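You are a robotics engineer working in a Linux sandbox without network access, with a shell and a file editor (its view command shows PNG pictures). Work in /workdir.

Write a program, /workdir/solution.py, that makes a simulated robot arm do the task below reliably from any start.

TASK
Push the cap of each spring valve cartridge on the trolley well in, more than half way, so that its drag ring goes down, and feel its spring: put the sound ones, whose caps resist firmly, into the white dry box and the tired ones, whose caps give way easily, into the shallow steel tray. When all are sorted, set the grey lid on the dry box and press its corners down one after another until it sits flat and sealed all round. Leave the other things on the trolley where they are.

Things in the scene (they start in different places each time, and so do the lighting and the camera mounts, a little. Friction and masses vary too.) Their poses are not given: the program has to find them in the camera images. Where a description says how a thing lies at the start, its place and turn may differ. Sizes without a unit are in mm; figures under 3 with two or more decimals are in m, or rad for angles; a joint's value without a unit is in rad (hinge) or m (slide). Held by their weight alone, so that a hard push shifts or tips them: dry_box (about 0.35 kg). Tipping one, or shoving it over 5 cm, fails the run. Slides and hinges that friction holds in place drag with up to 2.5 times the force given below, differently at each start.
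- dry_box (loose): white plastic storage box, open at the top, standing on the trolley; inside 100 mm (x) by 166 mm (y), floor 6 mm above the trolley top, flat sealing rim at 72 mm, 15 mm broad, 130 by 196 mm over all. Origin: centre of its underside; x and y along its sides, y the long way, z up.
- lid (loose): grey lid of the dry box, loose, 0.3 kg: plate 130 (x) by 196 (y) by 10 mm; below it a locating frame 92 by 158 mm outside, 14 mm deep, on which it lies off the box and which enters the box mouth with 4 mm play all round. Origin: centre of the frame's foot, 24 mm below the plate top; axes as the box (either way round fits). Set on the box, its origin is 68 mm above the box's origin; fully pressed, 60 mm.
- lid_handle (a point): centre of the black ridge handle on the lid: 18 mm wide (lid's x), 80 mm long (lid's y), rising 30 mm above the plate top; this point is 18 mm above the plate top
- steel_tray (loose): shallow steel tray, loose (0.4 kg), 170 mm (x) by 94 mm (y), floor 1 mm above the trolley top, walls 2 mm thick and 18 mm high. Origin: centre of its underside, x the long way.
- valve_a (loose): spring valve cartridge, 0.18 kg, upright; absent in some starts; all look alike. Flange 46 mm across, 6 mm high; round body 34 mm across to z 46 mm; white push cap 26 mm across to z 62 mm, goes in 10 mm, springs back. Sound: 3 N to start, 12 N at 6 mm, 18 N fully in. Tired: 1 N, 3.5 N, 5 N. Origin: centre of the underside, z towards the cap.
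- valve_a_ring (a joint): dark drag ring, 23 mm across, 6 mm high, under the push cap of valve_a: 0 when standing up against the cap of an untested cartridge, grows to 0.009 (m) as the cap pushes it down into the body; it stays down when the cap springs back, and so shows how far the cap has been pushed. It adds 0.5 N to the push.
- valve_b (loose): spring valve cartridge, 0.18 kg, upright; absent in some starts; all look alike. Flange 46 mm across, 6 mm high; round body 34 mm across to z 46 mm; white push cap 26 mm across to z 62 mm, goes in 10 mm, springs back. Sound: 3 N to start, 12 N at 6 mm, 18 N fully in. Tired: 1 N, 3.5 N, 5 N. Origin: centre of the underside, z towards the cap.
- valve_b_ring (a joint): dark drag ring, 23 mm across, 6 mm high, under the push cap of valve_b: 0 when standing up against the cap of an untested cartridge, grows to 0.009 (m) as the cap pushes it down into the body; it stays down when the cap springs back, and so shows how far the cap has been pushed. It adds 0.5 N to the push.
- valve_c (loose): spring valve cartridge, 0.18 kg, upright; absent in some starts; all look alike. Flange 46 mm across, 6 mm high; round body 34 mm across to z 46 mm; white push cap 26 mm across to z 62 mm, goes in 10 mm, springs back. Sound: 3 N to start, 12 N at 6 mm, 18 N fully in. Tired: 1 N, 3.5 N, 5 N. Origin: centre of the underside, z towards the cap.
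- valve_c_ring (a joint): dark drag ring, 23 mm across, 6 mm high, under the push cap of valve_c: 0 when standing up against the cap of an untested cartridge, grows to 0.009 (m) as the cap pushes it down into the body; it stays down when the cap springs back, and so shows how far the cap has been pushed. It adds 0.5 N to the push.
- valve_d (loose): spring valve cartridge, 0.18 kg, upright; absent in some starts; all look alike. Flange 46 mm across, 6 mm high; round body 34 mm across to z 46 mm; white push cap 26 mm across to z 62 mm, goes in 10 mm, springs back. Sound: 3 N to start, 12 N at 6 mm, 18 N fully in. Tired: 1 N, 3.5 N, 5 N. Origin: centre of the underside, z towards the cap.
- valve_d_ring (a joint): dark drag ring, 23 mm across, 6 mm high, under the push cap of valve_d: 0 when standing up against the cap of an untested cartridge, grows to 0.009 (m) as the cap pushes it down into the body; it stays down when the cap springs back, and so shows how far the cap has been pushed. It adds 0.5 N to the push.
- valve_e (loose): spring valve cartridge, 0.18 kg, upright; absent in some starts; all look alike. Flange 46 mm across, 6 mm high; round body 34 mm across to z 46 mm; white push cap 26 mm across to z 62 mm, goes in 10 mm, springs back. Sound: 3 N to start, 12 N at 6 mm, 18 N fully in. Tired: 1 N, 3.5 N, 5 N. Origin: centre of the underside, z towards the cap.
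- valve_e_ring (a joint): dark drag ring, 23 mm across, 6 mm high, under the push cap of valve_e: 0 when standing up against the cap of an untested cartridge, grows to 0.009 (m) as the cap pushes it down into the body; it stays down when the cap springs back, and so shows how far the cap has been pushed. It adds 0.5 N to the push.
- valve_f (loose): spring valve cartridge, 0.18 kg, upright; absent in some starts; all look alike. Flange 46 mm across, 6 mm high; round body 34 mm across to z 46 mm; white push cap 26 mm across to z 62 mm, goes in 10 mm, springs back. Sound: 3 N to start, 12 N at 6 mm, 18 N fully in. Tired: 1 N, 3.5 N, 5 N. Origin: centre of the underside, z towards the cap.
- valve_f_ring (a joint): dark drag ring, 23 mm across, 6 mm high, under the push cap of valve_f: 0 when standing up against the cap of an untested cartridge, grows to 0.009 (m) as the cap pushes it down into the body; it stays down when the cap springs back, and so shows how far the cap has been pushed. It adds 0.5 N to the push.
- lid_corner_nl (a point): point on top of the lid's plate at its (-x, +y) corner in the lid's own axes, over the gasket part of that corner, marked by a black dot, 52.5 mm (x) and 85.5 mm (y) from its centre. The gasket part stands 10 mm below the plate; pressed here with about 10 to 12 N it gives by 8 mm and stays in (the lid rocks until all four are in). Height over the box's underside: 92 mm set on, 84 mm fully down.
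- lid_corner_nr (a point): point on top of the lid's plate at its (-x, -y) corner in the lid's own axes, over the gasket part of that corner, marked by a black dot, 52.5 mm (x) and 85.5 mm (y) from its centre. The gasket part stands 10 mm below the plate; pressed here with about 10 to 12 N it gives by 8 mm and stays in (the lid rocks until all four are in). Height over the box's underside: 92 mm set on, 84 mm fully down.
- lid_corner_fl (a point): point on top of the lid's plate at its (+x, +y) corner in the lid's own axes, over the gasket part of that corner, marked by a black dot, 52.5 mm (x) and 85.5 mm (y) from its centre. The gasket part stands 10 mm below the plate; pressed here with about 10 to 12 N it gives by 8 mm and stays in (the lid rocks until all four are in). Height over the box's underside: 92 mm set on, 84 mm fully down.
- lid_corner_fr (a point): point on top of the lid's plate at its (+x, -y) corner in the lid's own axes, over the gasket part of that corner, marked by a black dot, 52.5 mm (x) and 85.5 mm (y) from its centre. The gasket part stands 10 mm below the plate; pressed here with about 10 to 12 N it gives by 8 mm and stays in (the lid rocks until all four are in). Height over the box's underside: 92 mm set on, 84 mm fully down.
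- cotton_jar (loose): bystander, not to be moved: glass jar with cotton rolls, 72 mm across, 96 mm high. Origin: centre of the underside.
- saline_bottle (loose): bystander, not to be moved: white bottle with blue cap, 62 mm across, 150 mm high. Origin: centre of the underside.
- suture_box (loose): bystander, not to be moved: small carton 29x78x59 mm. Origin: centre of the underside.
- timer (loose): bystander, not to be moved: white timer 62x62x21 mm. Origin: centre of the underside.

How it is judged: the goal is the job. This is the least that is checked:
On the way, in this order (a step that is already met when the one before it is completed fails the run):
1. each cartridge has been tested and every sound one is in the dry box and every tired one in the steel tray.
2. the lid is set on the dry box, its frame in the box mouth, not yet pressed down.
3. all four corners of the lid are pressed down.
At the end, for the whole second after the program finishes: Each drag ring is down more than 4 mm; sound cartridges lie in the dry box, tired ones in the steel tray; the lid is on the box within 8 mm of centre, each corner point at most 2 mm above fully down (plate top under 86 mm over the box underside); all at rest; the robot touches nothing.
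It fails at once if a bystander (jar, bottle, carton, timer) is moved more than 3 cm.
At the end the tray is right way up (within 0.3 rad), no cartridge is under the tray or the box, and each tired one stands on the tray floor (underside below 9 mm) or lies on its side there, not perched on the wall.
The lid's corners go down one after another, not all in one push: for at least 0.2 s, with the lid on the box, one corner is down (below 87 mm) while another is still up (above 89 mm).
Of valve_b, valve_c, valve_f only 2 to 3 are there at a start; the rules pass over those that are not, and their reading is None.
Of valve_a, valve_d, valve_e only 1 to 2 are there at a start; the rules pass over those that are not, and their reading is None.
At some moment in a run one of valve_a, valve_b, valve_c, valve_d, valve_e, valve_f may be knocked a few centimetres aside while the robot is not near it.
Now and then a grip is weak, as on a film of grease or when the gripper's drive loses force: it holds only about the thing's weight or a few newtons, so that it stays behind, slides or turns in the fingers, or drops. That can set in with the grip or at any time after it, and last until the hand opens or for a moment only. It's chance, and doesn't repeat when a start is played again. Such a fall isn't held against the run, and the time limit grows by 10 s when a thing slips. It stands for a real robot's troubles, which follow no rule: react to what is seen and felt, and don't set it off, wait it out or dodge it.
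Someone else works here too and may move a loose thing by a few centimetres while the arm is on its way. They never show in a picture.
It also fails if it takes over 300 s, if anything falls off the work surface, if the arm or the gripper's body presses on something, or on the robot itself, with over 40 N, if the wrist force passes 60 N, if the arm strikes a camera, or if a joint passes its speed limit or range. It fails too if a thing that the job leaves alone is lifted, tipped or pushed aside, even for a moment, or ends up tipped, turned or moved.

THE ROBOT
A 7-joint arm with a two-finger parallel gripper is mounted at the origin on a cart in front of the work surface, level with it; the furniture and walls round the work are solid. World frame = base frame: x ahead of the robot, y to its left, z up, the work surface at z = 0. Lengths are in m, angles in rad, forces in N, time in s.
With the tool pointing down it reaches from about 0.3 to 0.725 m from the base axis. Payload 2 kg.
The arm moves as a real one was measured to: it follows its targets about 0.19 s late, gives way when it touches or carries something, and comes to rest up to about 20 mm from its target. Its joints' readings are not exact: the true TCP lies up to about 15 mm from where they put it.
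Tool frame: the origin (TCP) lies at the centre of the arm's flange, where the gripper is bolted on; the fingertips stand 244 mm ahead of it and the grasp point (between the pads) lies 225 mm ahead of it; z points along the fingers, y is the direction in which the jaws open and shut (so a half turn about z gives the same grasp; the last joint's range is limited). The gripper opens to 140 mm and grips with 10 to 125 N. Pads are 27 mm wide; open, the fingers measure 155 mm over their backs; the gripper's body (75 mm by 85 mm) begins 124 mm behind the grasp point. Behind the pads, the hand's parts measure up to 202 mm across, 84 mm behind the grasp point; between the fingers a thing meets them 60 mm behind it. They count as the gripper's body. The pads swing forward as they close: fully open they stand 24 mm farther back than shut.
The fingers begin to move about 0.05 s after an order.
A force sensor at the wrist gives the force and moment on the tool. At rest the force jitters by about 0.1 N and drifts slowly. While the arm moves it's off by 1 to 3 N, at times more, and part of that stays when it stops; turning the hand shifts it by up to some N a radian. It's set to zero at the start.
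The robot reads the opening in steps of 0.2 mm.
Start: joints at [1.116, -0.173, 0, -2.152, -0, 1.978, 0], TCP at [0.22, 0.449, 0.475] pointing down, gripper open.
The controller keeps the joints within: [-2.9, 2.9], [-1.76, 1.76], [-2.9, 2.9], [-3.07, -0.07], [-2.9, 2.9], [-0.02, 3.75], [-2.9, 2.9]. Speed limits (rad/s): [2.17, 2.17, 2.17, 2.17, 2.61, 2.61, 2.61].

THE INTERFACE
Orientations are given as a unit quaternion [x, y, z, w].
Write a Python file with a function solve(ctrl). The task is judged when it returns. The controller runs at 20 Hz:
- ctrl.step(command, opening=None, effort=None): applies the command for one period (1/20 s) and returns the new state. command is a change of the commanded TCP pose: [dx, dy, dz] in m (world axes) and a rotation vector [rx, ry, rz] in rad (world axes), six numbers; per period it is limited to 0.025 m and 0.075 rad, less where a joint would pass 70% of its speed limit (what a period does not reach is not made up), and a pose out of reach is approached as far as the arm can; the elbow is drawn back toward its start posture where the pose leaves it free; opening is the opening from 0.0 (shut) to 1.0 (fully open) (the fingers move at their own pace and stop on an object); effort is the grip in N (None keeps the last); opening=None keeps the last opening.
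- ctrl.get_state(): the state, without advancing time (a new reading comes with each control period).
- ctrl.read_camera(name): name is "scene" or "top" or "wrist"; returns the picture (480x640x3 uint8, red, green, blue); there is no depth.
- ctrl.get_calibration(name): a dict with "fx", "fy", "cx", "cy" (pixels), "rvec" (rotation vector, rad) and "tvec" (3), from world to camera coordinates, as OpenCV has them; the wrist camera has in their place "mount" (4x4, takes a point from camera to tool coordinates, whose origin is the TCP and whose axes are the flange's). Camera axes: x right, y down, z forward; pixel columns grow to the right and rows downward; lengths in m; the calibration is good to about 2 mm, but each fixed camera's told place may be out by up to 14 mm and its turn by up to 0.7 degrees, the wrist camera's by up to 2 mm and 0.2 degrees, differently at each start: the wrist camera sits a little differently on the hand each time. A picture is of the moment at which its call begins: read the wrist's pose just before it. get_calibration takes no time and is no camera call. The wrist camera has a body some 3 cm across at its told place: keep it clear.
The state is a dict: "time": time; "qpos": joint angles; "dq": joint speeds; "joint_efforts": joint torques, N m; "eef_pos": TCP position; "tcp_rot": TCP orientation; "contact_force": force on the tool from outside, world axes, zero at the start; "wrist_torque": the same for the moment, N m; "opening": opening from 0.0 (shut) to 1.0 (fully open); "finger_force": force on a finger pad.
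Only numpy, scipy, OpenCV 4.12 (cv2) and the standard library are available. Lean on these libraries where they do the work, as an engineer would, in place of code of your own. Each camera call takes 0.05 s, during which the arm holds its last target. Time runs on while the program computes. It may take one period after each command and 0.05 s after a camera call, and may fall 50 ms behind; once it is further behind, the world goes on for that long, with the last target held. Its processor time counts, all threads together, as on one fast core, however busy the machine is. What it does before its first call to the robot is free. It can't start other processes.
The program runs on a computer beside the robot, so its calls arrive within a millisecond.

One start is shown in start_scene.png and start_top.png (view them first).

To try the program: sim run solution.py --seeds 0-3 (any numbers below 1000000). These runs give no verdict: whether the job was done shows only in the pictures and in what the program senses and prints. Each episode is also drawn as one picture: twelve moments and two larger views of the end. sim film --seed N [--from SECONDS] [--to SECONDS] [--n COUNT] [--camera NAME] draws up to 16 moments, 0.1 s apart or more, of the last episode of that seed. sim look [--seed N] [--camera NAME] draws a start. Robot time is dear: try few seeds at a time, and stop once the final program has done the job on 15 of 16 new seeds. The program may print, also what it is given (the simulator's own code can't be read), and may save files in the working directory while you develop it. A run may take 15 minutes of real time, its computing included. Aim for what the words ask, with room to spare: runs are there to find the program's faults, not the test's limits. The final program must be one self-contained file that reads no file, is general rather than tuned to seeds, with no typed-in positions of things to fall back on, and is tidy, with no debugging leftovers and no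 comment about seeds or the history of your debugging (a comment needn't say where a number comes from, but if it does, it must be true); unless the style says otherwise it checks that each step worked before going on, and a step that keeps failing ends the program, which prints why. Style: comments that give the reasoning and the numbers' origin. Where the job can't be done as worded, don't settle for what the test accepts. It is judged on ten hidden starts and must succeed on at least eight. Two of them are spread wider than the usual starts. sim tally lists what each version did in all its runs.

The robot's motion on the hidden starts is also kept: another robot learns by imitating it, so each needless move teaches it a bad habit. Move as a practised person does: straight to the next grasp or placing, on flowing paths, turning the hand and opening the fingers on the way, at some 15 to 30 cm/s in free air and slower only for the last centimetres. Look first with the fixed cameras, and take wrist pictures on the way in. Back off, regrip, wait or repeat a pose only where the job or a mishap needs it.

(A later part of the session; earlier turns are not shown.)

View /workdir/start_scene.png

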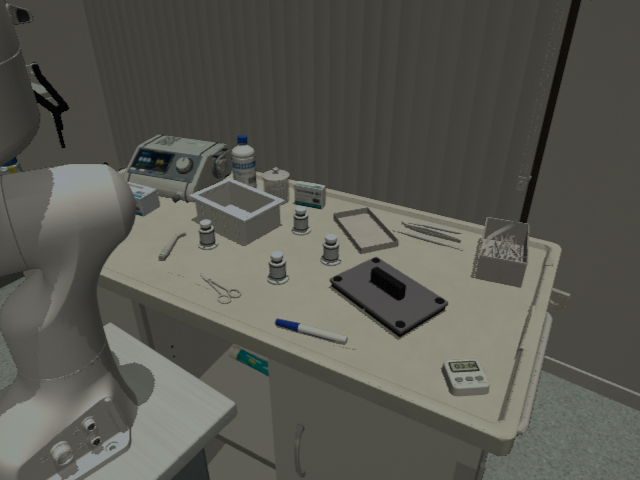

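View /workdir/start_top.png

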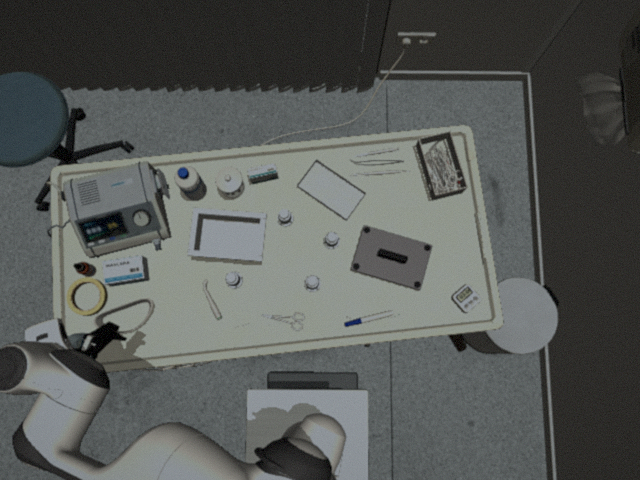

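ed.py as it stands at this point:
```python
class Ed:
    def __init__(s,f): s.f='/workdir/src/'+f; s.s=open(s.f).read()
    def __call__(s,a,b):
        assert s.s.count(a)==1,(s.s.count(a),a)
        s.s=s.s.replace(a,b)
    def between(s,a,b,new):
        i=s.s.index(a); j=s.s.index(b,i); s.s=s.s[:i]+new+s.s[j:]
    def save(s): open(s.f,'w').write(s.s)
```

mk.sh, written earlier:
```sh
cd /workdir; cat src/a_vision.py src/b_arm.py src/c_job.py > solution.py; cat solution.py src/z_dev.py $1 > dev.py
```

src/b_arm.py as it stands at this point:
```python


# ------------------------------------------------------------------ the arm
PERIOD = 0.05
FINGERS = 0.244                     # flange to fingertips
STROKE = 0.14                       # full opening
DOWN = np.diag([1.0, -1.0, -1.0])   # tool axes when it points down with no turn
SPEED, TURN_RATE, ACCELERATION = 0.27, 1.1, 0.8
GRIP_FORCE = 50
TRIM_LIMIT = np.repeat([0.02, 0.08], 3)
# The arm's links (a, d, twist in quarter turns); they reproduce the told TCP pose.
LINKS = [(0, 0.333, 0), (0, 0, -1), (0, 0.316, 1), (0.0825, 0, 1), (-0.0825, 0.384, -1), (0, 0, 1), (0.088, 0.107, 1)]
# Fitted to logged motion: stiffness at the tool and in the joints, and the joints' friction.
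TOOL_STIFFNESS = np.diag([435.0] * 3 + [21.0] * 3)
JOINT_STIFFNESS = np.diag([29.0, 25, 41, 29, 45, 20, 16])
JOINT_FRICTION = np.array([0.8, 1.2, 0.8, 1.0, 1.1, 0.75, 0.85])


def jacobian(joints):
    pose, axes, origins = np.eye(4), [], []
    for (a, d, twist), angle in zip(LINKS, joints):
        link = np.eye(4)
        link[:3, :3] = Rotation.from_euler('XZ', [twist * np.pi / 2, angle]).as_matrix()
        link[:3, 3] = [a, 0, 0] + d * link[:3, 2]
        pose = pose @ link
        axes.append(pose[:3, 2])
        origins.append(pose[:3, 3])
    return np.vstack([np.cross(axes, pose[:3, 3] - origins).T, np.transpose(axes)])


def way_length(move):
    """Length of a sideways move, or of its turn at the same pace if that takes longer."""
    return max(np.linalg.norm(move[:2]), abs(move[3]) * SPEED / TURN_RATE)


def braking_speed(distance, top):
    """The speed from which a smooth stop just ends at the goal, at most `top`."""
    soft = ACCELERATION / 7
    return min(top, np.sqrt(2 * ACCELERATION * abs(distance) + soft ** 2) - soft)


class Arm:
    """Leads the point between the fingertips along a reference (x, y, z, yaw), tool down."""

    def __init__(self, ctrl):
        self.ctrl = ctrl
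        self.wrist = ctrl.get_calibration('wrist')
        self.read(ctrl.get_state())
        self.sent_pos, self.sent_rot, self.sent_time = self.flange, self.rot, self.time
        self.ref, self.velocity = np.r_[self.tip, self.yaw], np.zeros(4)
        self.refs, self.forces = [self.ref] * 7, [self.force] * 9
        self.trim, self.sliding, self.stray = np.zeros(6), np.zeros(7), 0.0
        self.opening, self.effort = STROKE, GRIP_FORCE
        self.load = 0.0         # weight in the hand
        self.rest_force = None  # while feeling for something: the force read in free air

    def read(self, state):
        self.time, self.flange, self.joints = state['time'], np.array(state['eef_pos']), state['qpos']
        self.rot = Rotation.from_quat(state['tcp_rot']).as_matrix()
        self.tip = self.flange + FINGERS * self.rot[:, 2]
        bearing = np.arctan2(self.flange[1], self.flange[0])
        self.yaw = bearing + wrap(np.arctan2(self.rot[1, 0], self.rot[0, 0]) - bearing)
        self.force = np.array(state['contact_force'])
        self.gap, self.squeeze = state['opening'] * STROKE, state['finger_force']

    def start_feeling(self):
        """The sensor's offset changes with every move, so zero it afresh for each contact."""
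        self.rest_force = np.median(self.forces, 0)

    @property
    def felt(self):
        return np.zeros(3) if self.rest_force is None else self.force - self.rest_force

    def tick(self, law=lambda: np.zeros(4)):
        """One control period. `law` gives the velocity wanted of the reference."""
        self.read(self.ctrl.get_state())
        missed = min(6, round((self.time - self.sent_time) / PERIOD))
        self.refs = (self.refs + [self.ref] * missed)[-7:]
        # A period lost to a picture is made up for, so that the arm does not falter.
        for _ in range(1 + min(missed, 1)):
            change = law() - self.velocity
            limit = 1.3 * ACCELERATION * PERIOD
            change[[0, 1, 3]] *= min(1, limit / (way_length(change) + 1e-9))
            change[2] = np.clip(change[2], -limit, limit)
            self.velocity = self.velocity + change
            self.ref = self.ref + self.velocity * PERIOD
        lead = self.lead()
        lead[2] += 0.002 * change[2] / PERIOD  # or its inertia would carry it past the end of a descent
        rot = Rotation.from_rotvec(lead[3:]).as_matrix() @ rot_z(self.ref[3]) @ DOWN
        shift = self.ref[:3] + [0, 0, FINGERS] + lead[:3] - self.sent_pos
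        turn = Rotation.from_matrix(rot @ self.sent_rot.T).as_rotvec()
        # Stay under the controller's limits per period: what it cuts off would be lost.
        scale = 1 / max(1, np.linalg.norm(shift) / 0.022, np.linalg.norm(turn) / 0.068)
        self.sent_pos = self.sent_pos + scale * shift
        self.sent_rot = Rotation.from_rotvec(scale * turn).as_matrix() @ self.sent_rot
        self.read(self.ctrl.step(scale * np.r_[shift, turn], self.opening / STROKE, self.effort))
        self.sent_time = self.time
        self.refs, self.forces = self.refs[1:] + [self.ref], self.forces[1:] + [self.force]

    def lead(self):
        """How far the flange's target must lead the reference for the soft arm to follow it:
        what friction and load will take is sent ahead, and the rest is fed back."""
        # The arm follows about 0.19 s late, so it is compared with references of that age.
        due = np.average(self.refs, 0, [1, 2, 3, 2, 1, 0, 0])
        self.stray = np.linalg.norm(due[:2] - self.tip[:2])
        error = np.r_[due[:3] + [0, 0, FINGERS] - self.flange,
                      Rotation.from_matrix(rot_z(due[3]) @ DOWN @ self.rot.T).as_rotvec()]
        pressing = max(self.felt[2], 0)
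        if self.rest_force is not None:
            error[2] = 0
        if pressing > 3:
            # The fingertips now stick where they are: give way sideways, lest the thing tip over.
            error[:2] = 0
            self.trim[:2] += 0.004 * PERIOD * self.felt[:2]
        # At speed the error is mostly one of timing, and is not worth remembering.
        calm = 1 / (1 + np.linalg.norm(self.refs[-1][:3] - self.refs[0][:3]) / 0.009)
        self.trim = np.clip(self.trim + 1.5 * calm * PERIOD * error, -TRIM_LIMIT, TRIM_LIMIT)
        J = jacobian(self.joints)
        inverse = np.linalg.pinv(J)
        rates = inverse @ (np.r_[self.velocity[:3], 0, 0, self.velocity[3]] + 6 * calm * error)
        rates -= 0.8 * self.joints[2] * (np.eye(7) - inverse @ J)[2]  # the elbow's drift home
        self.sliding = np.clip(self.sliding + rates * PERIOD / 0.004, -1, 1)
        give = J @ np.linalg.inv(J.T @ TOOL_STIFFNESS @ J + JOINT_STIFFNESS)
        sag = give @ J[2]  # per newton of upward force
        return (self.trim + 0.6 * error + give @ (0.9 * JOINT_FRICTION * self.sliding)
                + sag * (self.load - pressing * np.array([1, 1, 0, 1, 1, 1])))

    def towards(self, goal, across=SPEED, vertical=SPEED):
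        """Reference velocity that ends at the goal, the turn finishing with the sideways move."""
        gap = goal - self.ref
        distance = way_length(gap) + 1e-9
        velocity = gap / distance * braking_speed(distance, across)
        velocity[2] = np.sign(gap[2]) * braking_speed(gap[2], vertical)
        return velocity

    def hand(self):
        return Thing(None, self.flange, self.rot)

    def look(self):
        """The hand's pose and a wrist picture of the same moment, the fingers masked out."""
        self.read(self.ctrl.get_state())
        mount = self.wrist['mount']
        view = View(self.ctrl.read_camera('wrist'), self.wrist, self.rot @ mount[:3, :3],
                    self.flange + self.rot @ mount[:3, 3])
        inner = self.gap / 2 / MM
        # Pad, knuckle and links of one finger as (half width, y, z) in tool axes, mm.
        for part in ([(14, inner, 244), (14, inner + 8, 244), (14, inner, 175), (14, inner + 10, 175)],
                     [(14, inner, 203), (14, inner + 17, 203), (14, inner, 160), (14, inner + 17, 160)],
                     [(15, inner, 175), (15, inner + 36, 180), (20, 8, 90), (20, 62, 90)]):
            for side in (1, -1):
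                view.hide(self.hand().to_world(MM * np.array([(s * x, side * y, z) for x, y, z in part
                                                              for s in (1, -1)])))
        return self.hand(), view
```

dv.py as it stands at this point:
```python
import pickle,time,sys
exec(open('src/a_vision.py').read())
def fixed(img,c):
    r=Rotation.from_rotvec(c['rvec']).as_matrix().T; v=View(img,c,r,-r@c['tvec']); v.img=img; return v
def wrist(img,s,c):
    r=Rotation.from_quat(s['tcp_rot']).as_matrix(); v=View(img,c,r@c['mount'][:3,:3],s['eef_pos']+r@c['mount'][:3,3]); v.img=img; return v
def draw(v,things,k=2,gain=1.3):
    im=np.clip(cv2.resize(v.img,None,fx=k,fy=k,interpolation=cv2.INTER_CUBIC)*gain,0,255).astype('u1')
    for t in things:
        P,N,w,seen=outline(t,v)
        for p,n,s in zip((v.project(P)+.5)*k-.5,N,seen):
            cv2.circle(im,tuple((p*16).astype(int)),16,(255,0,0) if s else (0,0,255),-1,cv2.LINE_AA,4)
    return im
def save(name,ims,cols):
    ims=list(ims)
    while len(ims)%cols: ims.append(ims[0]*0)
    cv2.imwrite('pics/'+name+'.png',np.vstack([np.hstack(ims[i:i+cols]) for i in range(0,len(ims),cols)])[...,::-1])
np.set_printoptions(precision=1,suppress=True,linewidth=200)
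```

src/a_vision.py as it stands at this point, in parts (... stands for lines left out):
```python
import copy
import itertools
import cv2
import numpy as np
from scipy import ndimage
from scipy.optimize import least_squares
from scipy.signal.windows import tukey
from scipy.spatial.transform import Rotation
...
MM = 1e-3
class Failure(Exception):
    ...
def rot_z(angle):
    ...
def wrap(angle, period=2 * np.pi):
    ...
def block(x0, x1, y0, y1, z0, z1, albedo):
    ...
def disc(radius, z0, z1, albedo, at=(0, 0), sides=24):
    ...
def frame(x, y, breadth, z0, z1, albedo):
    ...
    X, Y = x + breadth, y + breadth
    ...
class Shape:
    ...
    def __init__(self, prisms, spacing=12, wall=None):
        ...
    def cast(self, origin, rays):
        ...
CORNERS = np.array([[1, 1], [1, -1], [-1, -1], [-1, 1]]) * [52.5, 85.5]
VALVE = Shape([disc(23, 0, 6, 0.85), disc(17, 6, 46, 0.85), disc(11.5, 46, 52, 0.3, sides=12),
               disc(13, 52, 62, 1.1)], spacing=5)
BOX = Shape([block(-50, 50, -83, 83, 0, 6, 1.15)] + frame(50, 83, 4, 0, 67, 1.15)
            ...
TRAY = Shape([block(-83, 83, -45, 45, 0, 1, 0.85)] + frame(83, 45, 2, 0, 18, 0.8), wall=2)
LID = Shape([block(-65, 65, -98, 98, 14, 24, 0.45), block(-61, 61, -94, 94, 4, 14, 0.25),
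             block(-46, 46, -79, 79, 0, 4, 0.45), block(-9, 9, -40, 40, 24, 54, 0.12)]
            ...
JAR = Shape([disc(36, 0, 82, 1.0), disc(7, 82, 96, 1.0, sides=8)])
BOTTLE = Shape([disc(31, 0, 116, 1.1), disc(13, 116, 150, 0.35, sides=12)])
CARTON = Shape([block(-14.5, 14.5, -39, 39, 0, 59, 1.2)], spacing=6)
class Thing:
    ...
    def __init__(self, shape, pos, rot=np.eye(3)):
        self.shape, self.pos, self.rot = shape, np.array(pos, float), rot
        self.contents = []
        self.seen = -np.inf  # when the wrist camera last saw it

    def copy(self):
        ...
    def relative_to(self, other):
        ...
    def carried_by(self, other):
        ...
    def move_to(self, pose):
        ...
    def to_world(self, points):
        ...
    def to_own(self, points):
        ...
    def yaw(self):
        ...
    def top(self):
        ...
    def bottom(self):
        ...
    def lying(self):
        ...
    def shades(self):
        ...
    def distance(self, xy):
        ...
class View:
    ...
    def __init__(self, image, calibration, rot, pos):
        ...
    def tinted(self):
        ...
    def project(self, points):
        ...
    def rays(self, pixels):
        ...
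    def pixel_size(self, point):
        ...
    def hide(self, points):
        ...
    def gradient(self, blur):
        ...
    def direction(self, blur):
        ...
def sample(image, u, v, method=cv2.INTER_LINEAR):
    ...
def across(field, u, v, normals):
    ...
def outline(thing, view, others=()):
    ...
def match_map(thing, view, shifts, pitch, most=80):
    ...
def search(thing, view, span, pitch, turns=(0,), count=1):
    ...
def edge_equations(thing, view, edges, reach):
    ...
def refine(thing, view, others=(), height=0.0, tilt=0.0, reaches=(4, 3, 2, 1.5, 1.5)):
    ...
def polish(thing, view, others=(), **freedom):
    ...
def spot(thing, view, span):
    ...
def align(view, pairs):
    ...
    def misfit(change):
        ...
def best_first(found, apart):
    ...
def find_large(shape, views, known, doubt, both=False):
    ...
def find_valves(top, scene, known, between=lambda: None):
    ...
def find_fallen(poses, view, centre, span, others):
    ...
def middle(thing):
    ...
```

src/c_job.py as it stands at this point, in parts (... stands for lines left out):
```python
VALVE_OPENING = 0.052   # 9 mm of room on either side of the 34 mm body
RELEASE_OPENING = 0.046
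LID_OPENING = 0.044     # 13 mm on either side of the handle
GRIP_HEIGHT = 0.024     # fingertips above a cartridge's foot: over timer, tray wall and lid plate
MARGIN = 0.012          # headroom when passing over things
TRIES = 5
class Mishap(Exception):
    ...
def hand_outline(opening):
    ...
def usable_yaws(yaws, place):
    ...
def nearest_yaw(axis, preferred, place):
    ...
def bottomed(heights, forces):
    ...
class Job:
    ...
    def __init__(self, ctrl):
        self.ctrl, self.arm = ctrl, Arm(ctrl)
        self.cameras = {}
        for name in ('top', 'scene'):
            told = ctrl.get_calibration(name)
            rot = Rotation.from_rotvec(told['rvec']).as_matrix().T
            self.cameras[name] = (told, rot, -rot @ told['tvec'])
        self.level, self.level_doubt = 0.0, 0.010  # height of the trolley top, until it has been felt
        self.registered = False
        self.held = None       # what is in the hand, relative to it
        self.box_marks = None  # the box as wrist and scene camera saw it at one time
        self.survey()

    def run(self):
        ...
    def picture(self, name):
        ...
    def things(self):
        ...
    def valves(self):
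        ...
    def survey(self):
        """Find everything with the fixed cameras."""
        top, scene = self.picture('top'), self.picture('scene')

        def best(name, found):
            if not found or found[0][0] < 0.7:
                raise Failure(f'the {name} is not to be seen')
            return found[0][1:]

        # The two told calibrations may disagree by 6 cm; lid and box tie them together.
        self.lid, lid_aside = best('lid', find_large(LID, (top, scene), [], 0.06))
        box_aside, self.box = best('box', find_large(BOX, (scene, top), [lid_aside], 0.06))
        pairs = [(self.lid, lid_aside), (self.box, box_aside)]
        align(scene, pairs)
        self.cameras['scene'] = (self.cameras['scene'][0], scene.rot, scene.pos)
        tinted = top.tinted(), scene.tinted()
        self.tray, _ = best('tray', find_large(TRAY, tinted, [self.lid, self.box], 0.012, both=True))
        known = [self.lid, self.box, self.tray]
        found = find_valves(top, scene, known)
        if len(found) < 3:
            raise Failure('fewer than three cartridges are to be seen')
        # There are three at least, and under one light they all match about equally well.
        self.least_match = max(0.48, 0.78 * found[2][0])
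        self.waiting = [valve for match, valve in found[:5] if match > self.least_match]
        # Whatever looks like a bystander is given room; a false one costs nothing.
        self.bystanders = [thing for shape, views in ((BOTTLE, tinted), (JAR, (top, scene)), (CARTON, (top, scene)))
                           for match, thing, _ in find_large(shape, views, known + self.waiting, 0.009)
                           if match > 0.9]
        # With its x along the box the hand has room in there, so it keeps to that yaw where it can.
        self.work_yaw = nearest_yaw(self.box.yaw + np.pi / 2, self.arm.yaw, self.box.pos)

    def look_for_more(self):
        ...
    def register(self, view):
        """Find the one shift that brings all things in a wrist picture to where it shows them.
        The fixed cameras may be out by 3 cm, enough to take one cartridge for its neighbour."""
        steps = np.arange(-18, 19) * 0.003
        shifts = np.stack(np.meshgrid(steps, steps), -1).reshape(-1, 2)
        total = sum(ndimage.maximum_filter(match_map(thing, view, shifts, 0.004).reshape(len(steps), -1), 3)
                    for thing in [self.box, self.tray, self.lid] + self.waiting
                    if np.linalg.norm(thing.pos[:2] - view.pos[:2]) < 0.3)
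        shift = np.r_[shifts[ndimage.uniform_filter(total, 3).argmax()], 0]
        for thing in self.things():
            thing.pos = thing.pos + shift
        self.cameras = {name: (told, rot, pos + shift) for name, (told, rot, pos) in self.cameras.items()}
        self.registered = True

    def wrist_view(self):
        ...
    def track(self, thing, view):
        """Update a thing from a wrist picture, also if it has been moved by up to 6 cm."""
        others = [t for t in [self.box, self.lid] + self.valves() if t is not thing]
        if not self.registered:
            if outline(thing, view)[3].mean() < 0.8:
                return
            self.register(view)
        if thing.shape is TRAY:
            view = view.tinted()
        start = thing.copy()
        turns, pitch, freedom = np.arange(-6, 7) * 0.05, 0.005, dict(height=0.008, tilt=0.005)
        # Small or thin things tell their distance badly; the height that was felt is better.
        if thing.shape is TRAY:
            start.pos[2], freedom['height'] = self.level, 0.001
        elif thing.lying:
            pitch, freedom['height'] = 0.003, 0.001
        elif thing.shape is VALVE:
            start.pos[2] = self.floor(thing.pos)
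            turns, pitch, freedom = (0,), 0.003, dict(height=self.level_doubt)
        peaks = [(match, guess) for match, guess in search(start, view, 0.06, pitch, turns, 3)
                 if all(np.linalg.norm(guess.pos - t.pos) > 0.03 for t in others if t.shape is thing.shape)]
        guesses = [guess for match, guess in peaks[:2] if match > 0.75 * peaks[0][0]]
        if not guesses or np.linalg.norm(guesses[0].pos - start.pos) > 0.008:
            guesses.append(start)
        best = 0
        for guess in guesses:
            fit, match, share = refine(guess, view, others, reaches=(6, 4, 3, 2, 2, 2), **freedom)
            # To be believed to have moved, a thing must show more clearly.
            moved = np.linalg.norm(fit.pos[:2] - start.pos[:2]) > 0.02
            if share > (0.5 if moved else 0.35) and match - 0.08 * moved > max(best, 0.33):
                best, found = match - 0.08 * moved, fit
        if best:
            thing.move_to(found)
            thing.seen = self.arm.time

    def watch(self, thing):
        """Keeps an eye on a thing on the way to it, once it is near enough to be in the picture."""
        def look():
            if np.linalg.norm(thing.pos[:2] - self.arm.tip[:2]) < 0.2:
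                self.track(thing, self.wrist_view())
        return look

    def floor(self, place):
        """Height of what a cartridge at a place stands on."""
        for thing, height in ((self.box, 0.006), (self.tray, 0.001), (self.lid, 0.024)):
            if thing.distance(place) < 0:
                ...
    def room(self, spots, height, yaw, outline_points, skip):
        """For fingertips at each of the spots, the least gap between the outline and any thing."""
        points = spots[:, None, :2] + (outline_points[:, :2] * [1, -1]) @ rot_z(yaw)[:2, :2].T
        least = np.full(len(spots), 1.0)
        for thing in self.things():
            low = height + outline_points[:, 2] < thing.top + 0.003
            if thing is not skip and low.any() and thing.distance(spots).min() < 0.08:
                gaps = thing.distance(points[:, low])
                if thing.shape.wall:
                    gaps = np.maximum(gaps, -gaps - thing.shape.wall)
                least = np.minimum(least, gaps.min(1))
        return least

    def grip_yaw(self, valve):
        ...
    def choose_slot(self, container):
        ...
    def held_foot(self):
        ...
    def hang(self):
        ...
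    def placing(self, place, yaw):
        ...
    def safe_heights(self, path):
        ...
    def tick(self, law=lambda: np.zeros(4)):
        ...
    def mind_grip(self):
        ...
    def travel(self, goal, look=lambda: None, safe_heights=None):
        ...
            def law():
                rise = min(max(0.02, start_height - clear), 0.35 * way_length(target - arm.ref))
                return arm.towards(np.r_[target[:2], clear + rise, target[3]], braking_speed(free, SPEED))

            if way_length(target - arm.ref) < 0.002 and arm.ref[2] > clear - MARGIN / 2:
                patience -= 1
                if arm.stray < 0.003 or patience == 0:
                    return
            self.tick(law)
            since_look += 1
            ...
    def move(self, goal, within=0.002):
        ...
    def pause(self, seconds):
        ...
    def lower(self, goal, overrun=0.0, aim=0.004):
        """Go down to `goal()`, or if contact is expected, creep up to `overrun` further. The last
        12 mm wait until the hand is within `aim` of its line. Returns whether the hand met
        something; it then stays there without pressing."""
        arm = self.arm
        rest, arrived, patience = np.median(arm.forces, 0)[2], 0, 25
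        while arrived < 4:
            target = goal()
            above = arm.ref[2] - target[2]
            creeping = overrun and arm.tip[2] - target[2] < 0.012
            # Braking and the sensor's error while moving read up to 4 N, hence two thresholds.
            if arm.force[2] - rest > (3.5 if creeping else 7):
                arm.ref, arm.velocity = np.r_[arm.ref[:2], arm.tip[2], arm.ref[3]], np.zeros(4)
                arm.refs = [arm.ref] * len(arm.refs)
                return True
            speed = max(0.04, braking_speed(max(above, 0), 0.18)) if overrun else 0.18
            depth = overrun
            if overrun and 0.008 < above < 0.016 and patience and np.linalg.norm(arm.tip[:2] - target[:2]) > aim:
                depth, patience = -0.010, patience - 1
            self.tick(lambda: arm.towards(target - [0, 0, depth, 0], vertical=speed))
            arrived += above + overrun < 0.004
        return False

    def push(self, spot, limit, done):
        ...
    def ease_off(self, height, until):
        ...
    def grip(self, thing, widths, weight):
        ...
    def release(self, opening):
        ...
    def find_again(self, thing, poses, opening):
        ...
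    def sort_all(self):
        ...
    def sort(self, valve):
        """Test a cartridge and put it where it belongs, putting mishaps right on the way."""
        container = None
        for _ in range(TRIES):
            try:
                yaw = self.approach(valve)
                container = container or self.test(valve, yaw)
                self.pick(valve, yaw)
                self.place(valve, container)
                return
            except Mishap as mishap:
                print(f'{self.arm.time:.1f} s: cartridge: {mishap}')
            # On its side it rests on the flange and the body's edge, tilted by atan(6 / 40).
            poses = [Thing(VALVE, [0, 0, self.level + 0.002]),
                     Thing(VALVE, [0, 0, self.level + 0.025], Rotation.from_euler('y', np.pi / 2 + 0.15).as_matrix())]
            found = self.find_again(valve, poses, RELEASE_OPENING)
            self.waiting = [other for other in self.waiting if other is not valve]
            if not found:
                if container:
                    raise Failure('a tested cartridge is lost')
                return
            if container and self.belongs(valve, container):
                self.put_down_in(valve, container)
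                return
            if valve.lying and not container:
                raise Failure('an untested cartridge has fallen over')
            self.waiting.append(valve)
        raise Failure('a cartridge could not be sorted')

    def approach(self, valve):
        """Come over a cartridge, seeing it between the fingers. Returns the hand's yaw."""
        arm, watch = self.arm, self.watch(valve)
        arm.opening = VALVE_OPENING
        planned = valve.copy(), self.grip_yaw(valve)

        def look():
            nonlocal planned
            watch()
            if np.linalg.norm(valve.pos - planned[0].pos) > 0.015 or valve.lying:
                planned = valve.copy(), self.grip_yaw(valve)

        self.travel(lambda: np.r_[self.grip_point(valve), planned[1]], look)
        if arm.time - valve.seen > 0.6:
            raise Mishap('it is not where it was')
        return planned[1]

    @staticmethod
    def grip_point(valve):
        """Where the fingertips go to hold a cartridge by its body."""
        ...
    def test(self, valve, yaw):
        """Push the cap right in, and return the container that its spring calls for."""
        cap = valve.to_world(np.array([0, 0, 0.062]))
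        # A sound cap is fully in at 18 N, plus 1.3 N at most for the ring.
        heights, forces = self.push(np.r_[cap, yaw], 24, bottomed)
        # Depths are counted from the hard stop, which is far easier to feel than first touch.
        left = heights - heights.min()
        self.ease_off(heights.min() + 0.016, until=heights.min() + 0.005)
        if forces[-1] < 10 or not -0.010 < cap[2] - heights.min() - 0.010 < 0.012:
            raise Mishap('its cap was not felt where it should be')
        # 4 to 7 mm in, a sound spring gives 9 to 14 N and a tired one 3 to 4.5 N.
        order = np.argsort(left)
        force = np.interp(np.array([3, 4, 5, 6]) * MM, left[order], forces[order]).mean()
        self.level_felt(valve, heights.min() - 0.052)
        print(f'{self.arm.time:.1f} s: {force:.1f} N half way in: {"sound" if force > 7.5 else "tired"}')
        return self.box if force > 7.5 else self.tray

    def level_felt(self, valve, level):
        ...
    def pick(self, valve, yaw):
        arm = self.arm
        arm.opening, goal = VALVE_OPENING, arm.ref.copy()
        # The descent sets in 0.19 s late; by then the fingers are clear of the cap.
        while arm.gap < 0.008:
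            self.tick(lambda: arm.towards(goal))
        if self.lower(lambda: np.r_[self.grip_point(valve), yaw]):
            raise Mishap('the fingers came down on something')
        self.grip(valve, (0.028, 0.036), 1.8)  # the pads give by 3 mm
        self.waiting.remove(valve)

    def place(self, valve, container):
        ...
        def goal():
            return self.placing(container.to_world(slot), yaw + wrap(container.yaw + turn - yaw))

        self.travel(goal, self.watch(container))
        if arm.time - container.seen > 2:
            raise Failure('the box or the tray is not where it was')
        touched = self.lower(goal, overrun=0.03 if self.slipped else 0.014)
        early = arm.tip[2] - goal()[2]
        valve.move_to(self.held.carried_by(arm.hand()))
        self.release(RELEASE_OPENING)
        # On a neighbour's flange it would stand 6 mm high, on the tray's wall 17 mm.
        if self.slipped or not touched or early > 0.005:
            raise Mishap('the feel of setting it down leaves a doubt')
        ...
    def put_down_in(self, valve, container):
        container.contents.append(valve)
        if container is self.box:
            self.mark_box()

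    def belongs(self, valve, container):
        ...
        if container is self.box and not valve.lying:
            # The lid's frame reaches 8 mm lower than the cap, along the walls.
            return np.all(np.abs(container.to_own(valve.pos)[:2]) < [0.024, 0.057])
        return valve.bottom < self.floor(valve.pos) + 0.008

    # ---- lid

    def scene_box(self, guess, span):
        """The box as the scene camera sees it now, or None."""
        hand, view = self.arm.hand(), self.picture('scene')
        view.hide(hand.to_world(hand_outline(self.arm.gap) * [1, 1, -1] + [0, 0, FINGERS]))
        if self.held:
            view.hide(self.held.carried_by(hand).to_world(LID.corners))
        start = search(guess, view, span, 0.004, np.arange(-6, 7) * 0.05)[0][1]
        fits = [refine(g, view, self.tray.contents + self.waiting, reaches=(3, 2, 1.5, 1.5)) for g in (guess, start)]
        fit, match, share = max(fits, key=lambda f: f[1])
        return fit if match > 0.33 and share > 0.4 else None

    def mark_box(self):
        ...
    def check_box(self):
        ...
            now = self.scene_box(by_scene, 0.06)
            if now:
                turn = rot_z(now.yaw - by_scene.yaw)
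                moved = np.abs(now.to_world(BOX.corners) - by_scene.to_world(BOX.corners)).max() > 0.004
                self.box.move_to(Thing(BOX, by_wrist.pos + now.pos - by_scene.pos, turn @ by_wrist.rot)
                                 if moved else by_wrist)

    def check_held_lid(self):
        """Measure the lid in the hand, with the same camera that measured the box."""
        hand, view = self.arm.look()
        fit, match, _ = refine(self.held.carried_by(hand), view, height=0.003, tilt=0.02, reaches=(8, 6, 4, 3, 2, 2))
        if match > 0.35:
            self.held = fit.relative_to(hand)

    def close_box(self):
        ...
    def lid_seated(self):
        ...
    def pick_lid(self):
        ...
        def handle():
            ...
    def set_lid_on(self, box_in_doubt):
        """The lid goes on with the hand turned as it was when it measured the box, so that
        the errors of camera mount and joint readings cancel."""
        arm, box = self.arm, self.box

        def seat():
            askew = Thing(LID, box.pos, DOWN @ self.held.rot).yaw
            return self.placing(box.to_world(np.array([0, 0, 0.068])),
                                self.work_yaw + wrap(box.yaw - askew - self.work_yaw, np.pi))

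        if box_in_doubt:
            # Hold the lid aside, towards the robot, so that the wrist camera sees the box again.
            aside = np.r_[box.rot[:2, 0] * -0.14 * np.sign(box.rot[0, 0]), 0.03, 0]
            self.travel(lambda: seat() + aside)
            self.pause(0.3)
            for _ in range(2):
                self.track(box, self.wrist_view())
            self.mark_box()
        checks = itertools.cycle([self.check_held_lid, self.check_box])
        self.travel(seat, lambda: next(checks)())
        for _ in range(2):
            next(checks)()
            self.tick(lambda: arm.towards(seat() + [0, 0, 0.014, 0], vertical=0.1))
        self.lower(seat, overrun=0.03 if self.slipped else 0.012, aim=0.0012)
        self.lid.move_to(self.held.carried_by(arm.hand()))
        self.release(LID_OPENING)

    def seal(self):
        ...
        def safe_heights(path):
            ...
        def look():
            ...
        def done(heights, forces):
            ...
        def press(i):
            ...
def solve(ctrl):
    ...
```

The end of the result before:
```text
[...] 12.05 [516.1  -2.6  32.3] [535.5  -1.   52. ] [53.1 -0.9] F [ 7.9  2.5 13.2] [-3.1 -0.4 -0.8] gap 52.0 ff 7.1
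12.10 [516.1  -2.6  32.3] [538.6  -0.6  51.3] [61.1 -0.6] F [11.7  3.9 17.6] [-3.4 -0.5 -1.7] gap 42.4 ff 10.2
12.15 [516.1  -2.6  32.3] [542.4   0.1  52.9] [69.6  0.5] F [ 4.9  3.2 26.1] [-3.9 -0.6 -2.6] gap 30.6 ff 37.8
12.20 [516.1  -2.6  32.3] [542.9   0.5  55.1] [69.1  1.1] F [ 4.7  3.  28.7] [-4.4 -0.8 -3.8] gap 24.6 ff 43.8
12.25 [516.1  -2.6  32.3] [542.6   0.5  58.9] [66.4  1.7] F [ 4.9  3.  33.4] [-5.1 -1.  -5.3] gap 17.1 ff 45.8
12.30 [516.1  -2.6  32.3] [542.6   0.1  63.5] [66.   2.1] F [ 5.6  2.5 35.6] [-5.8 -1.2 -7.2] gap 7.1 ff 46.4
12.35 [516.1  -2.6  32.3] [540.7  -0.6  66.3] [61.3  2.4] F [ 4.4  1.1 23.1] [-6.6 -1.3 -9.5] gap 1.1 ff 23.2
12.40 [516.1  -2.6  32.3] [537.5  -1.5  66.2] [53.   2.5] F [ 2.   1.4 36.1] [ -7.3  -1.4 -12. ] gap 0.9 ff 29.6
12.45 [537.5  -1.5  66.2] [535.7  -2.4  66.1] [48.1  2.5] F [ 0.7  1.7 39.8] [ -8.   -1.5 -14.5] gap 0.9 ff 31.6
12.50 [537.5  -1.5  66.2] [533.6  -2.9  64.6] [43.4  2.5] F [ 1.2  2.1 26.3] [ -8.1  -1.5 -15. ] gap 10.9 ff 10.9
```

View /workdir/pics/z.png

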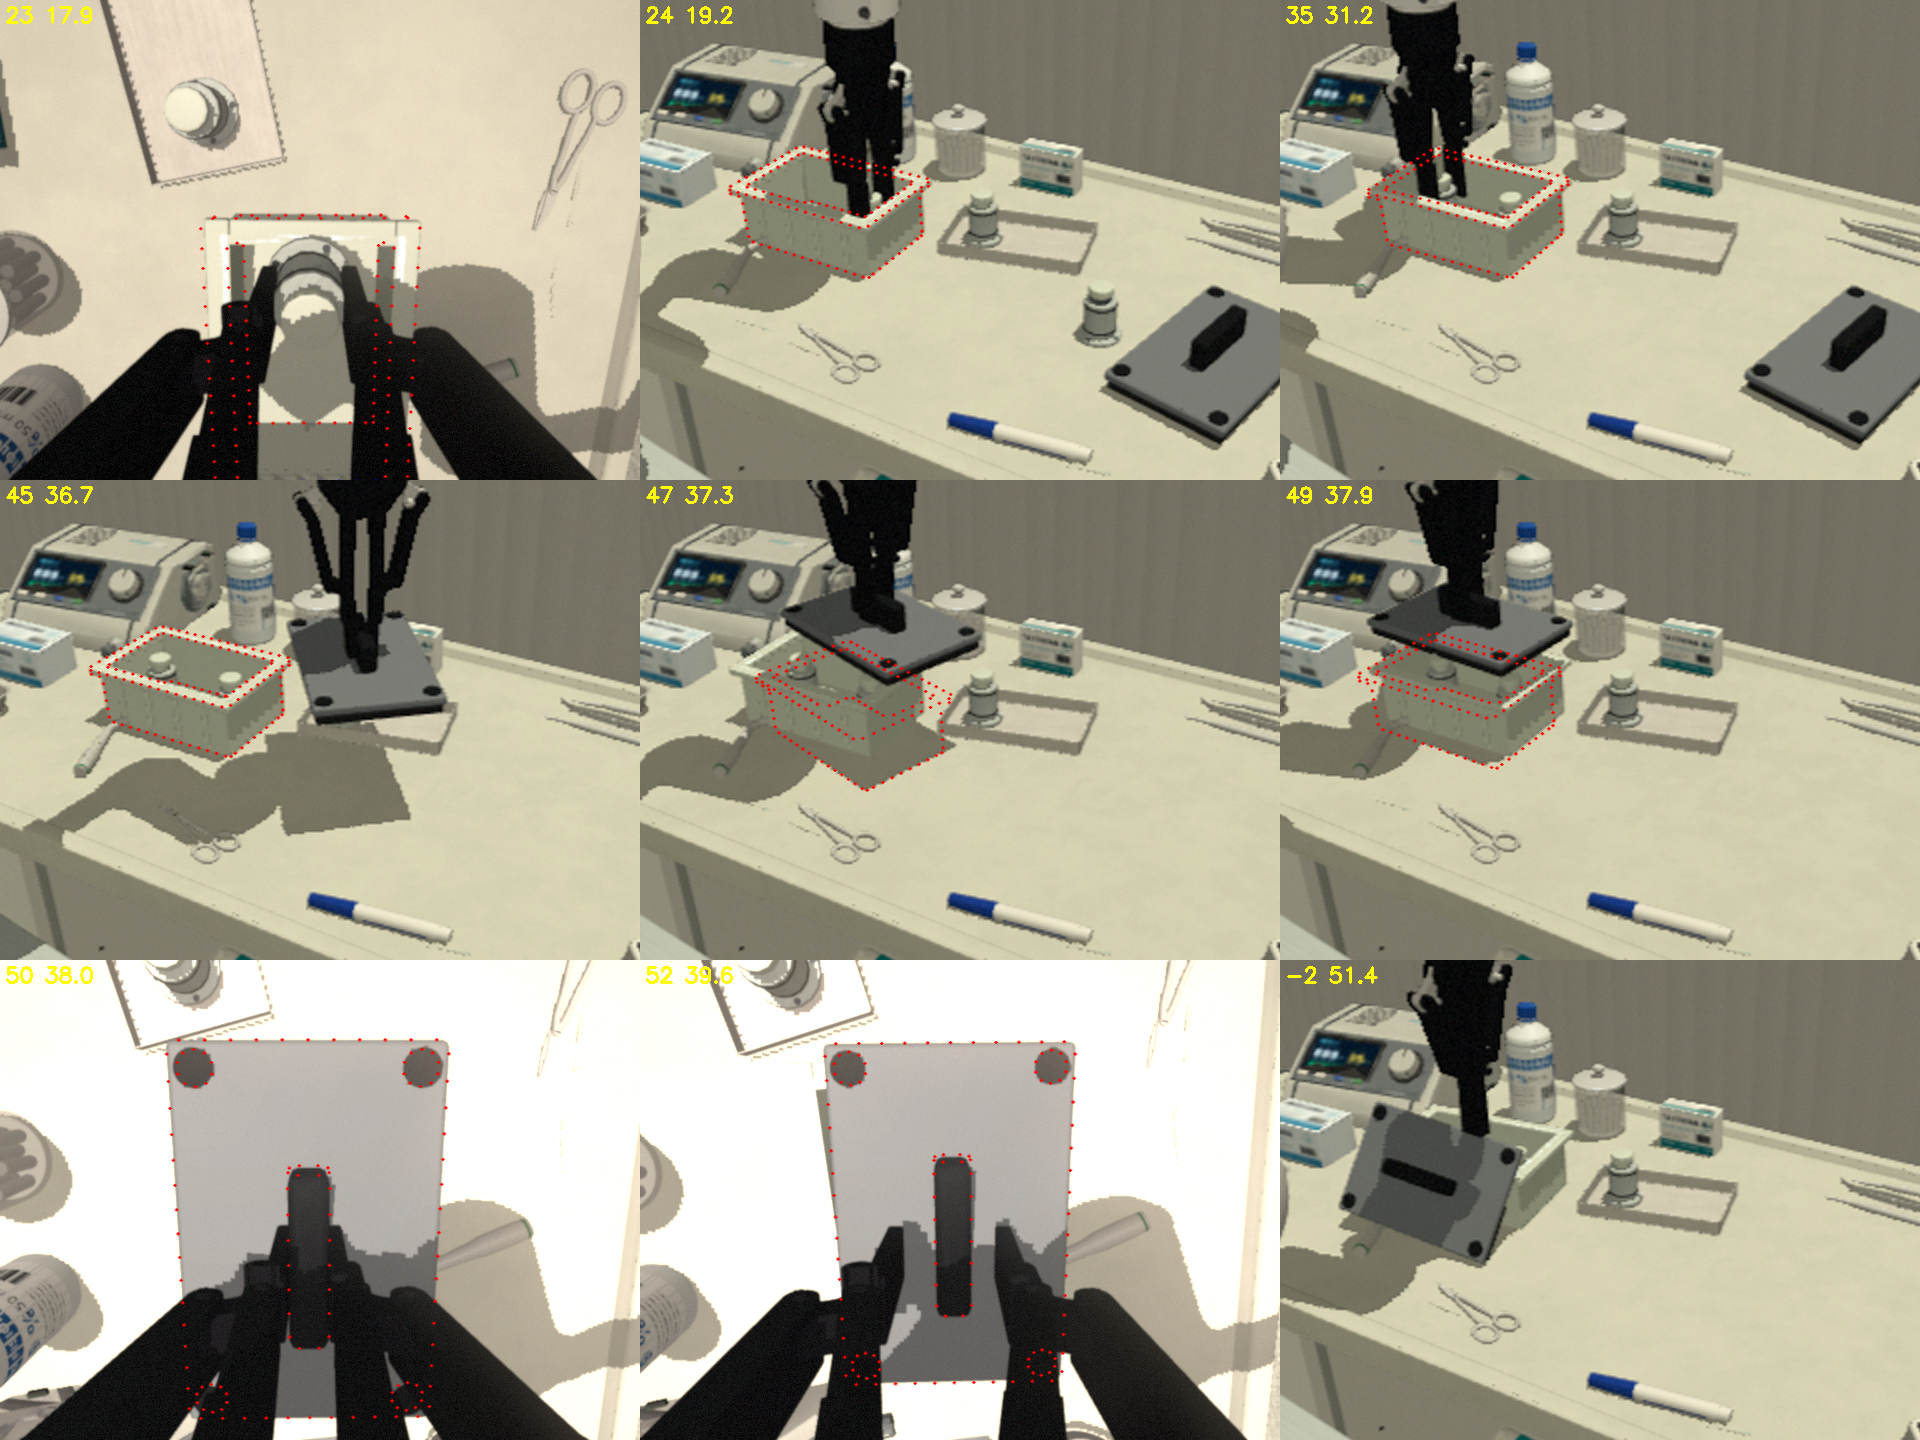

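```bash
cd /workdir; python3 - <<'E'
from ed import Ed
e=Ed('b_arm.py')
e("        self.refs, self.forces = self.refs[1:] + [self.ref], self.forces[1:] + [self.force]\n","""        self.refs = self.refs[1:] + [self.ref]
        if self.rest_force is None:
            self.forces = self.forces[1:] + [self.force]
""")
e.save()
e=Ed('a_vision.py')
e("        self.seen = -np.inf  # when the wrist camera last saw it\n","        self.seen, self.evidence = -np.inf, 0.0  # when the wrist camera last saw it, and how well\n")
e.save()
e=Ed('c_job.py')
e("        self.box_marks = None  # the box as wrist and scene camera saw it at one time\n","")
e("        tinted = top.tinted()","        self.box_aside, self.box_match, _ = polish(self.box, scene)\n        tinted = top.tinted()")
e("        for thing in self.things():\n            thing.pos = thing.pos + shift","        for thing in self.things() + [self.box_aside]:\n            thing.pos = thing.pos + shift")
e('''                best, found = match - 0.08 * moved, fit
        if best:
            thing.move_to(found)
            thing.seen = self.arm.time
''','''                best, found, evidence = match - 0.08 * moved, fit, share ** 3
        if best:
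            # Average with earlier sightings that agree, the newer and fuller view counting more.
            earlier = 0.3 * thing.evidence * (np.linalg.norm(found.pos[:2] - thing.pos[:2]) < 0.005)
            part = evidence / (evidence + earlier)
            turn = Rotation.from_matrix(found.rot @ thing.rot.T) ** part
            thing.move_to(Thing(thing.shape, thing.pos + part * (found.pos - thing.pos), turn.as_matrix() @ thing.rot))
            thing.seen, thing.evidence = self.arm.time, evidence + earlier
''')
e("                if arm.stray < 0.003 or patience == 0:\n                    return","                if arm.stray < 0.003 or patience == 0:\n                    if since_look >= 2:\n                        look()\n                    return")
e("if arm.force[2] - rest > (3.5 if creeping else 7):","if arm.force[2] - rest > (3.5 if creeping else 7):")
e("self.ease_off(heights.min() + 0.016, until=heights.min() + 0.005)","self.ease_off(heights.min() + 0.019, until=heights.min() + 0.0105)")
e("np.r_[cap, yaw], 24, bottomed","np.r_[cap, yaw], 30, bottomed")
e("while arm.gap < 0.008:","while arm.gap < 0.015:")
e('''        self.put_down_in(valve, container)

    def put_down_in(self, valve, container):
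        container.contents.append(valve)
        if container is self.box:
            self.mark_box()
''','''        container.contents.append(valve)
''')
e("self.put_down_in(valve, container)","container.contents.append(valve)")
e.between("    def scene_box(","    def check_held_lid",'''    def box_from_aside(self):
        """The box as the scene camera sees it now, or None if arm or shadow spoil the picture."""
        view = self.picture('scene')
        moved = search(self.box_aside, view, 0.06, 0.004, np.arange(-6, 7) * 0.05)[0][1]
        fits = [refine(guess, view, [self.lid] * (not self.held)) for guess in (self.box_aside, moved)]
        fit, match, _ = max(fits, key=lambda f: f[1])
        return fit if match > 0.75 * self.box_match else None

    def check_box(self):
        """The lid hides the box from the wrist camera. So the scene camera, which is good at
        telling a change of place, watches whether someone has moved it."""
        def apart(a, b):
            return np.abs(a.to_world(BOX.corners) - b.to_world(BOX.corners))[:, :2].max()

        before, now = self.box_aside, self.box_from_aside()
        if now and apart(now, before) > 0.007:
            self.tick(lambda: self.arm.velocity)
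            again = self.box_from_aside()
            if again and apart(again, now) < 0.004:
                self.box_aside = again
                shift, turn = again.pos - before.pos, rot_z(again.yaw - before.yaw)
                # The wrist camera may have seen the move already.
                if np.linalg.norm((self.box.pos - before.pos)[:2]) < np.linalg.norm((self.box.pos - again.pos)[:2]):
                    print(f'{self.arm.time:.1f} s: the box has been moved')
                    self.box.move_to(Thing(BOX, self.box.pos + shift, turn @ self.box.rot))

''')
e("            self.mark_box()\n","")
e.between("        checks = itertools.cycle","        self.lower(seat",'''
        def look():
            if np.linalg.norm(arm.tip[:2] - box.pos[:2]) > 0.14:
                self.check_box()
            else:
                self.check_held_lid()

        self.travel(seat, look)
''')
e.save()
E
cat >> src/z_dev.py <<'E'
E
sh mk.sh; rm data/n_* data/r_*; sim run dev.py --seeds 1-4
```

```text
seed 1: ran (45.31 s, 0.91 s of it while the program computed)
  peaks (forces smoothed over 0.04 s; joint_speed as a share of its limit): {'wrist_N': 32.13, 'joint_speed': 0.53}
  printed:
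    4.8 s: 3.4 N half way in: tired
    11.9 s: 11.5 N half way in: sound
    19.2 s: 11.8 N half way in: sound
    [92.1 92.4 91.7 90.1] 98.3656775563426
    tag e10ce
seed 2: ran (48.55 s, 1.3 s of it while the program computed)
  peaks (forces smoothed over 0.04 s; joint_speed as a share of its limit): {'wrist_N': 32.1, 'joint_speed': 0.39}; upsets: ['valve_b was moved 19 mm at 2.5 s']
  printed:
    4.8 s: 12.1 N half way in: sound
    11.3 s: 4.0 N half way in: tired
    18.4 s: 11.9 N half way in: sound
    24.9 s: 11.3 N half way in: sound
    [92.  91.4 92.7 91.7] 96.50527071905778
    tag 6a4c9
seed 3: stopped at 62.17 s: the program stopped with an error, or used up its computing time (62.17 s, 1.32 s of it while the program computed)
  peaks (forces smoothed over 0.04 s; joint_speed as a share of its limit): {'wrist_N': 31.28, 'joint_speed': 0.49}; upsets: ['valve_b was moved 25 mm at 16.8 s', 'valve_f knocked at 36.8 s']
  printed:
    Traceback (most recent call last):
      File "/workdir/dev.py", line 1364, in solve
        pickle.dump(dict(log=c.log,pics=c.pics,fits=FITS,cal={n:c.get_calibration(n) for n in('top','scene','wrist')}),open(f'/workdir/data/r_{tag}.pkl','wb'))
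        ~~~~~~~~~~~^^^^^^^^^^^^^^^^^^^^^^^^^^^^^^^^^^^^^^^^^^^^^^^^^^^^^^^^^^^^^^^^^^^^^^^^^^^^^^^^^^^^^^^^^^^^^^^^^^^^^^^^^^^^^^^^^^^^^^^^^^^^^^^^^^^^^^^^^^^^
    OSError: [Errno 27] File too large
    4.5 s: cartridge: its cap was not felt where it should be
    8.2 s: 10.4 N half way in: sound
    14.8 s: 3.9 N half way in: tired
    16.1 s: the grip is weak; gripping harder
    17.9 s: cartridge: the feel of setting it down leaves a doubt
    21.9 s: 4.7 N half way in: tired
    28.3 s: 11.3 N half way in: sound
    36.9 s: 10.9 N half way in: sound
    [92.7 93.  92.1 90.4] 98.5376100481103
    tag f5788
seed 4: ran (41.13 s, 1.02 s of it while the program computed)
  peaks (forces smoothed over 0.04 s; joint_speed as a share of its limit): {'wrist_N': 28.96, 'joint_speed': 0.63}
  printed:
    4.5 s: 11.8 N half way in: sound
    11.6 s: 2.6 N half way in: tired
    18.2 s: 11.6 N half way in: sound
    [92.5 92.2 94.  92.6] 96.37091060672736
    tag 7084f
seed 1 drawn, picture: /workdir/pics/film_33_1.png
seed 2 drawn, picture: /workdir/pics/film_33_2.png
seed 3 drawn, picture: /workdir/pics/film_33_3.png
seed 4 drawn, picture: /workdir/pics/film_33_4.png
4 run
```

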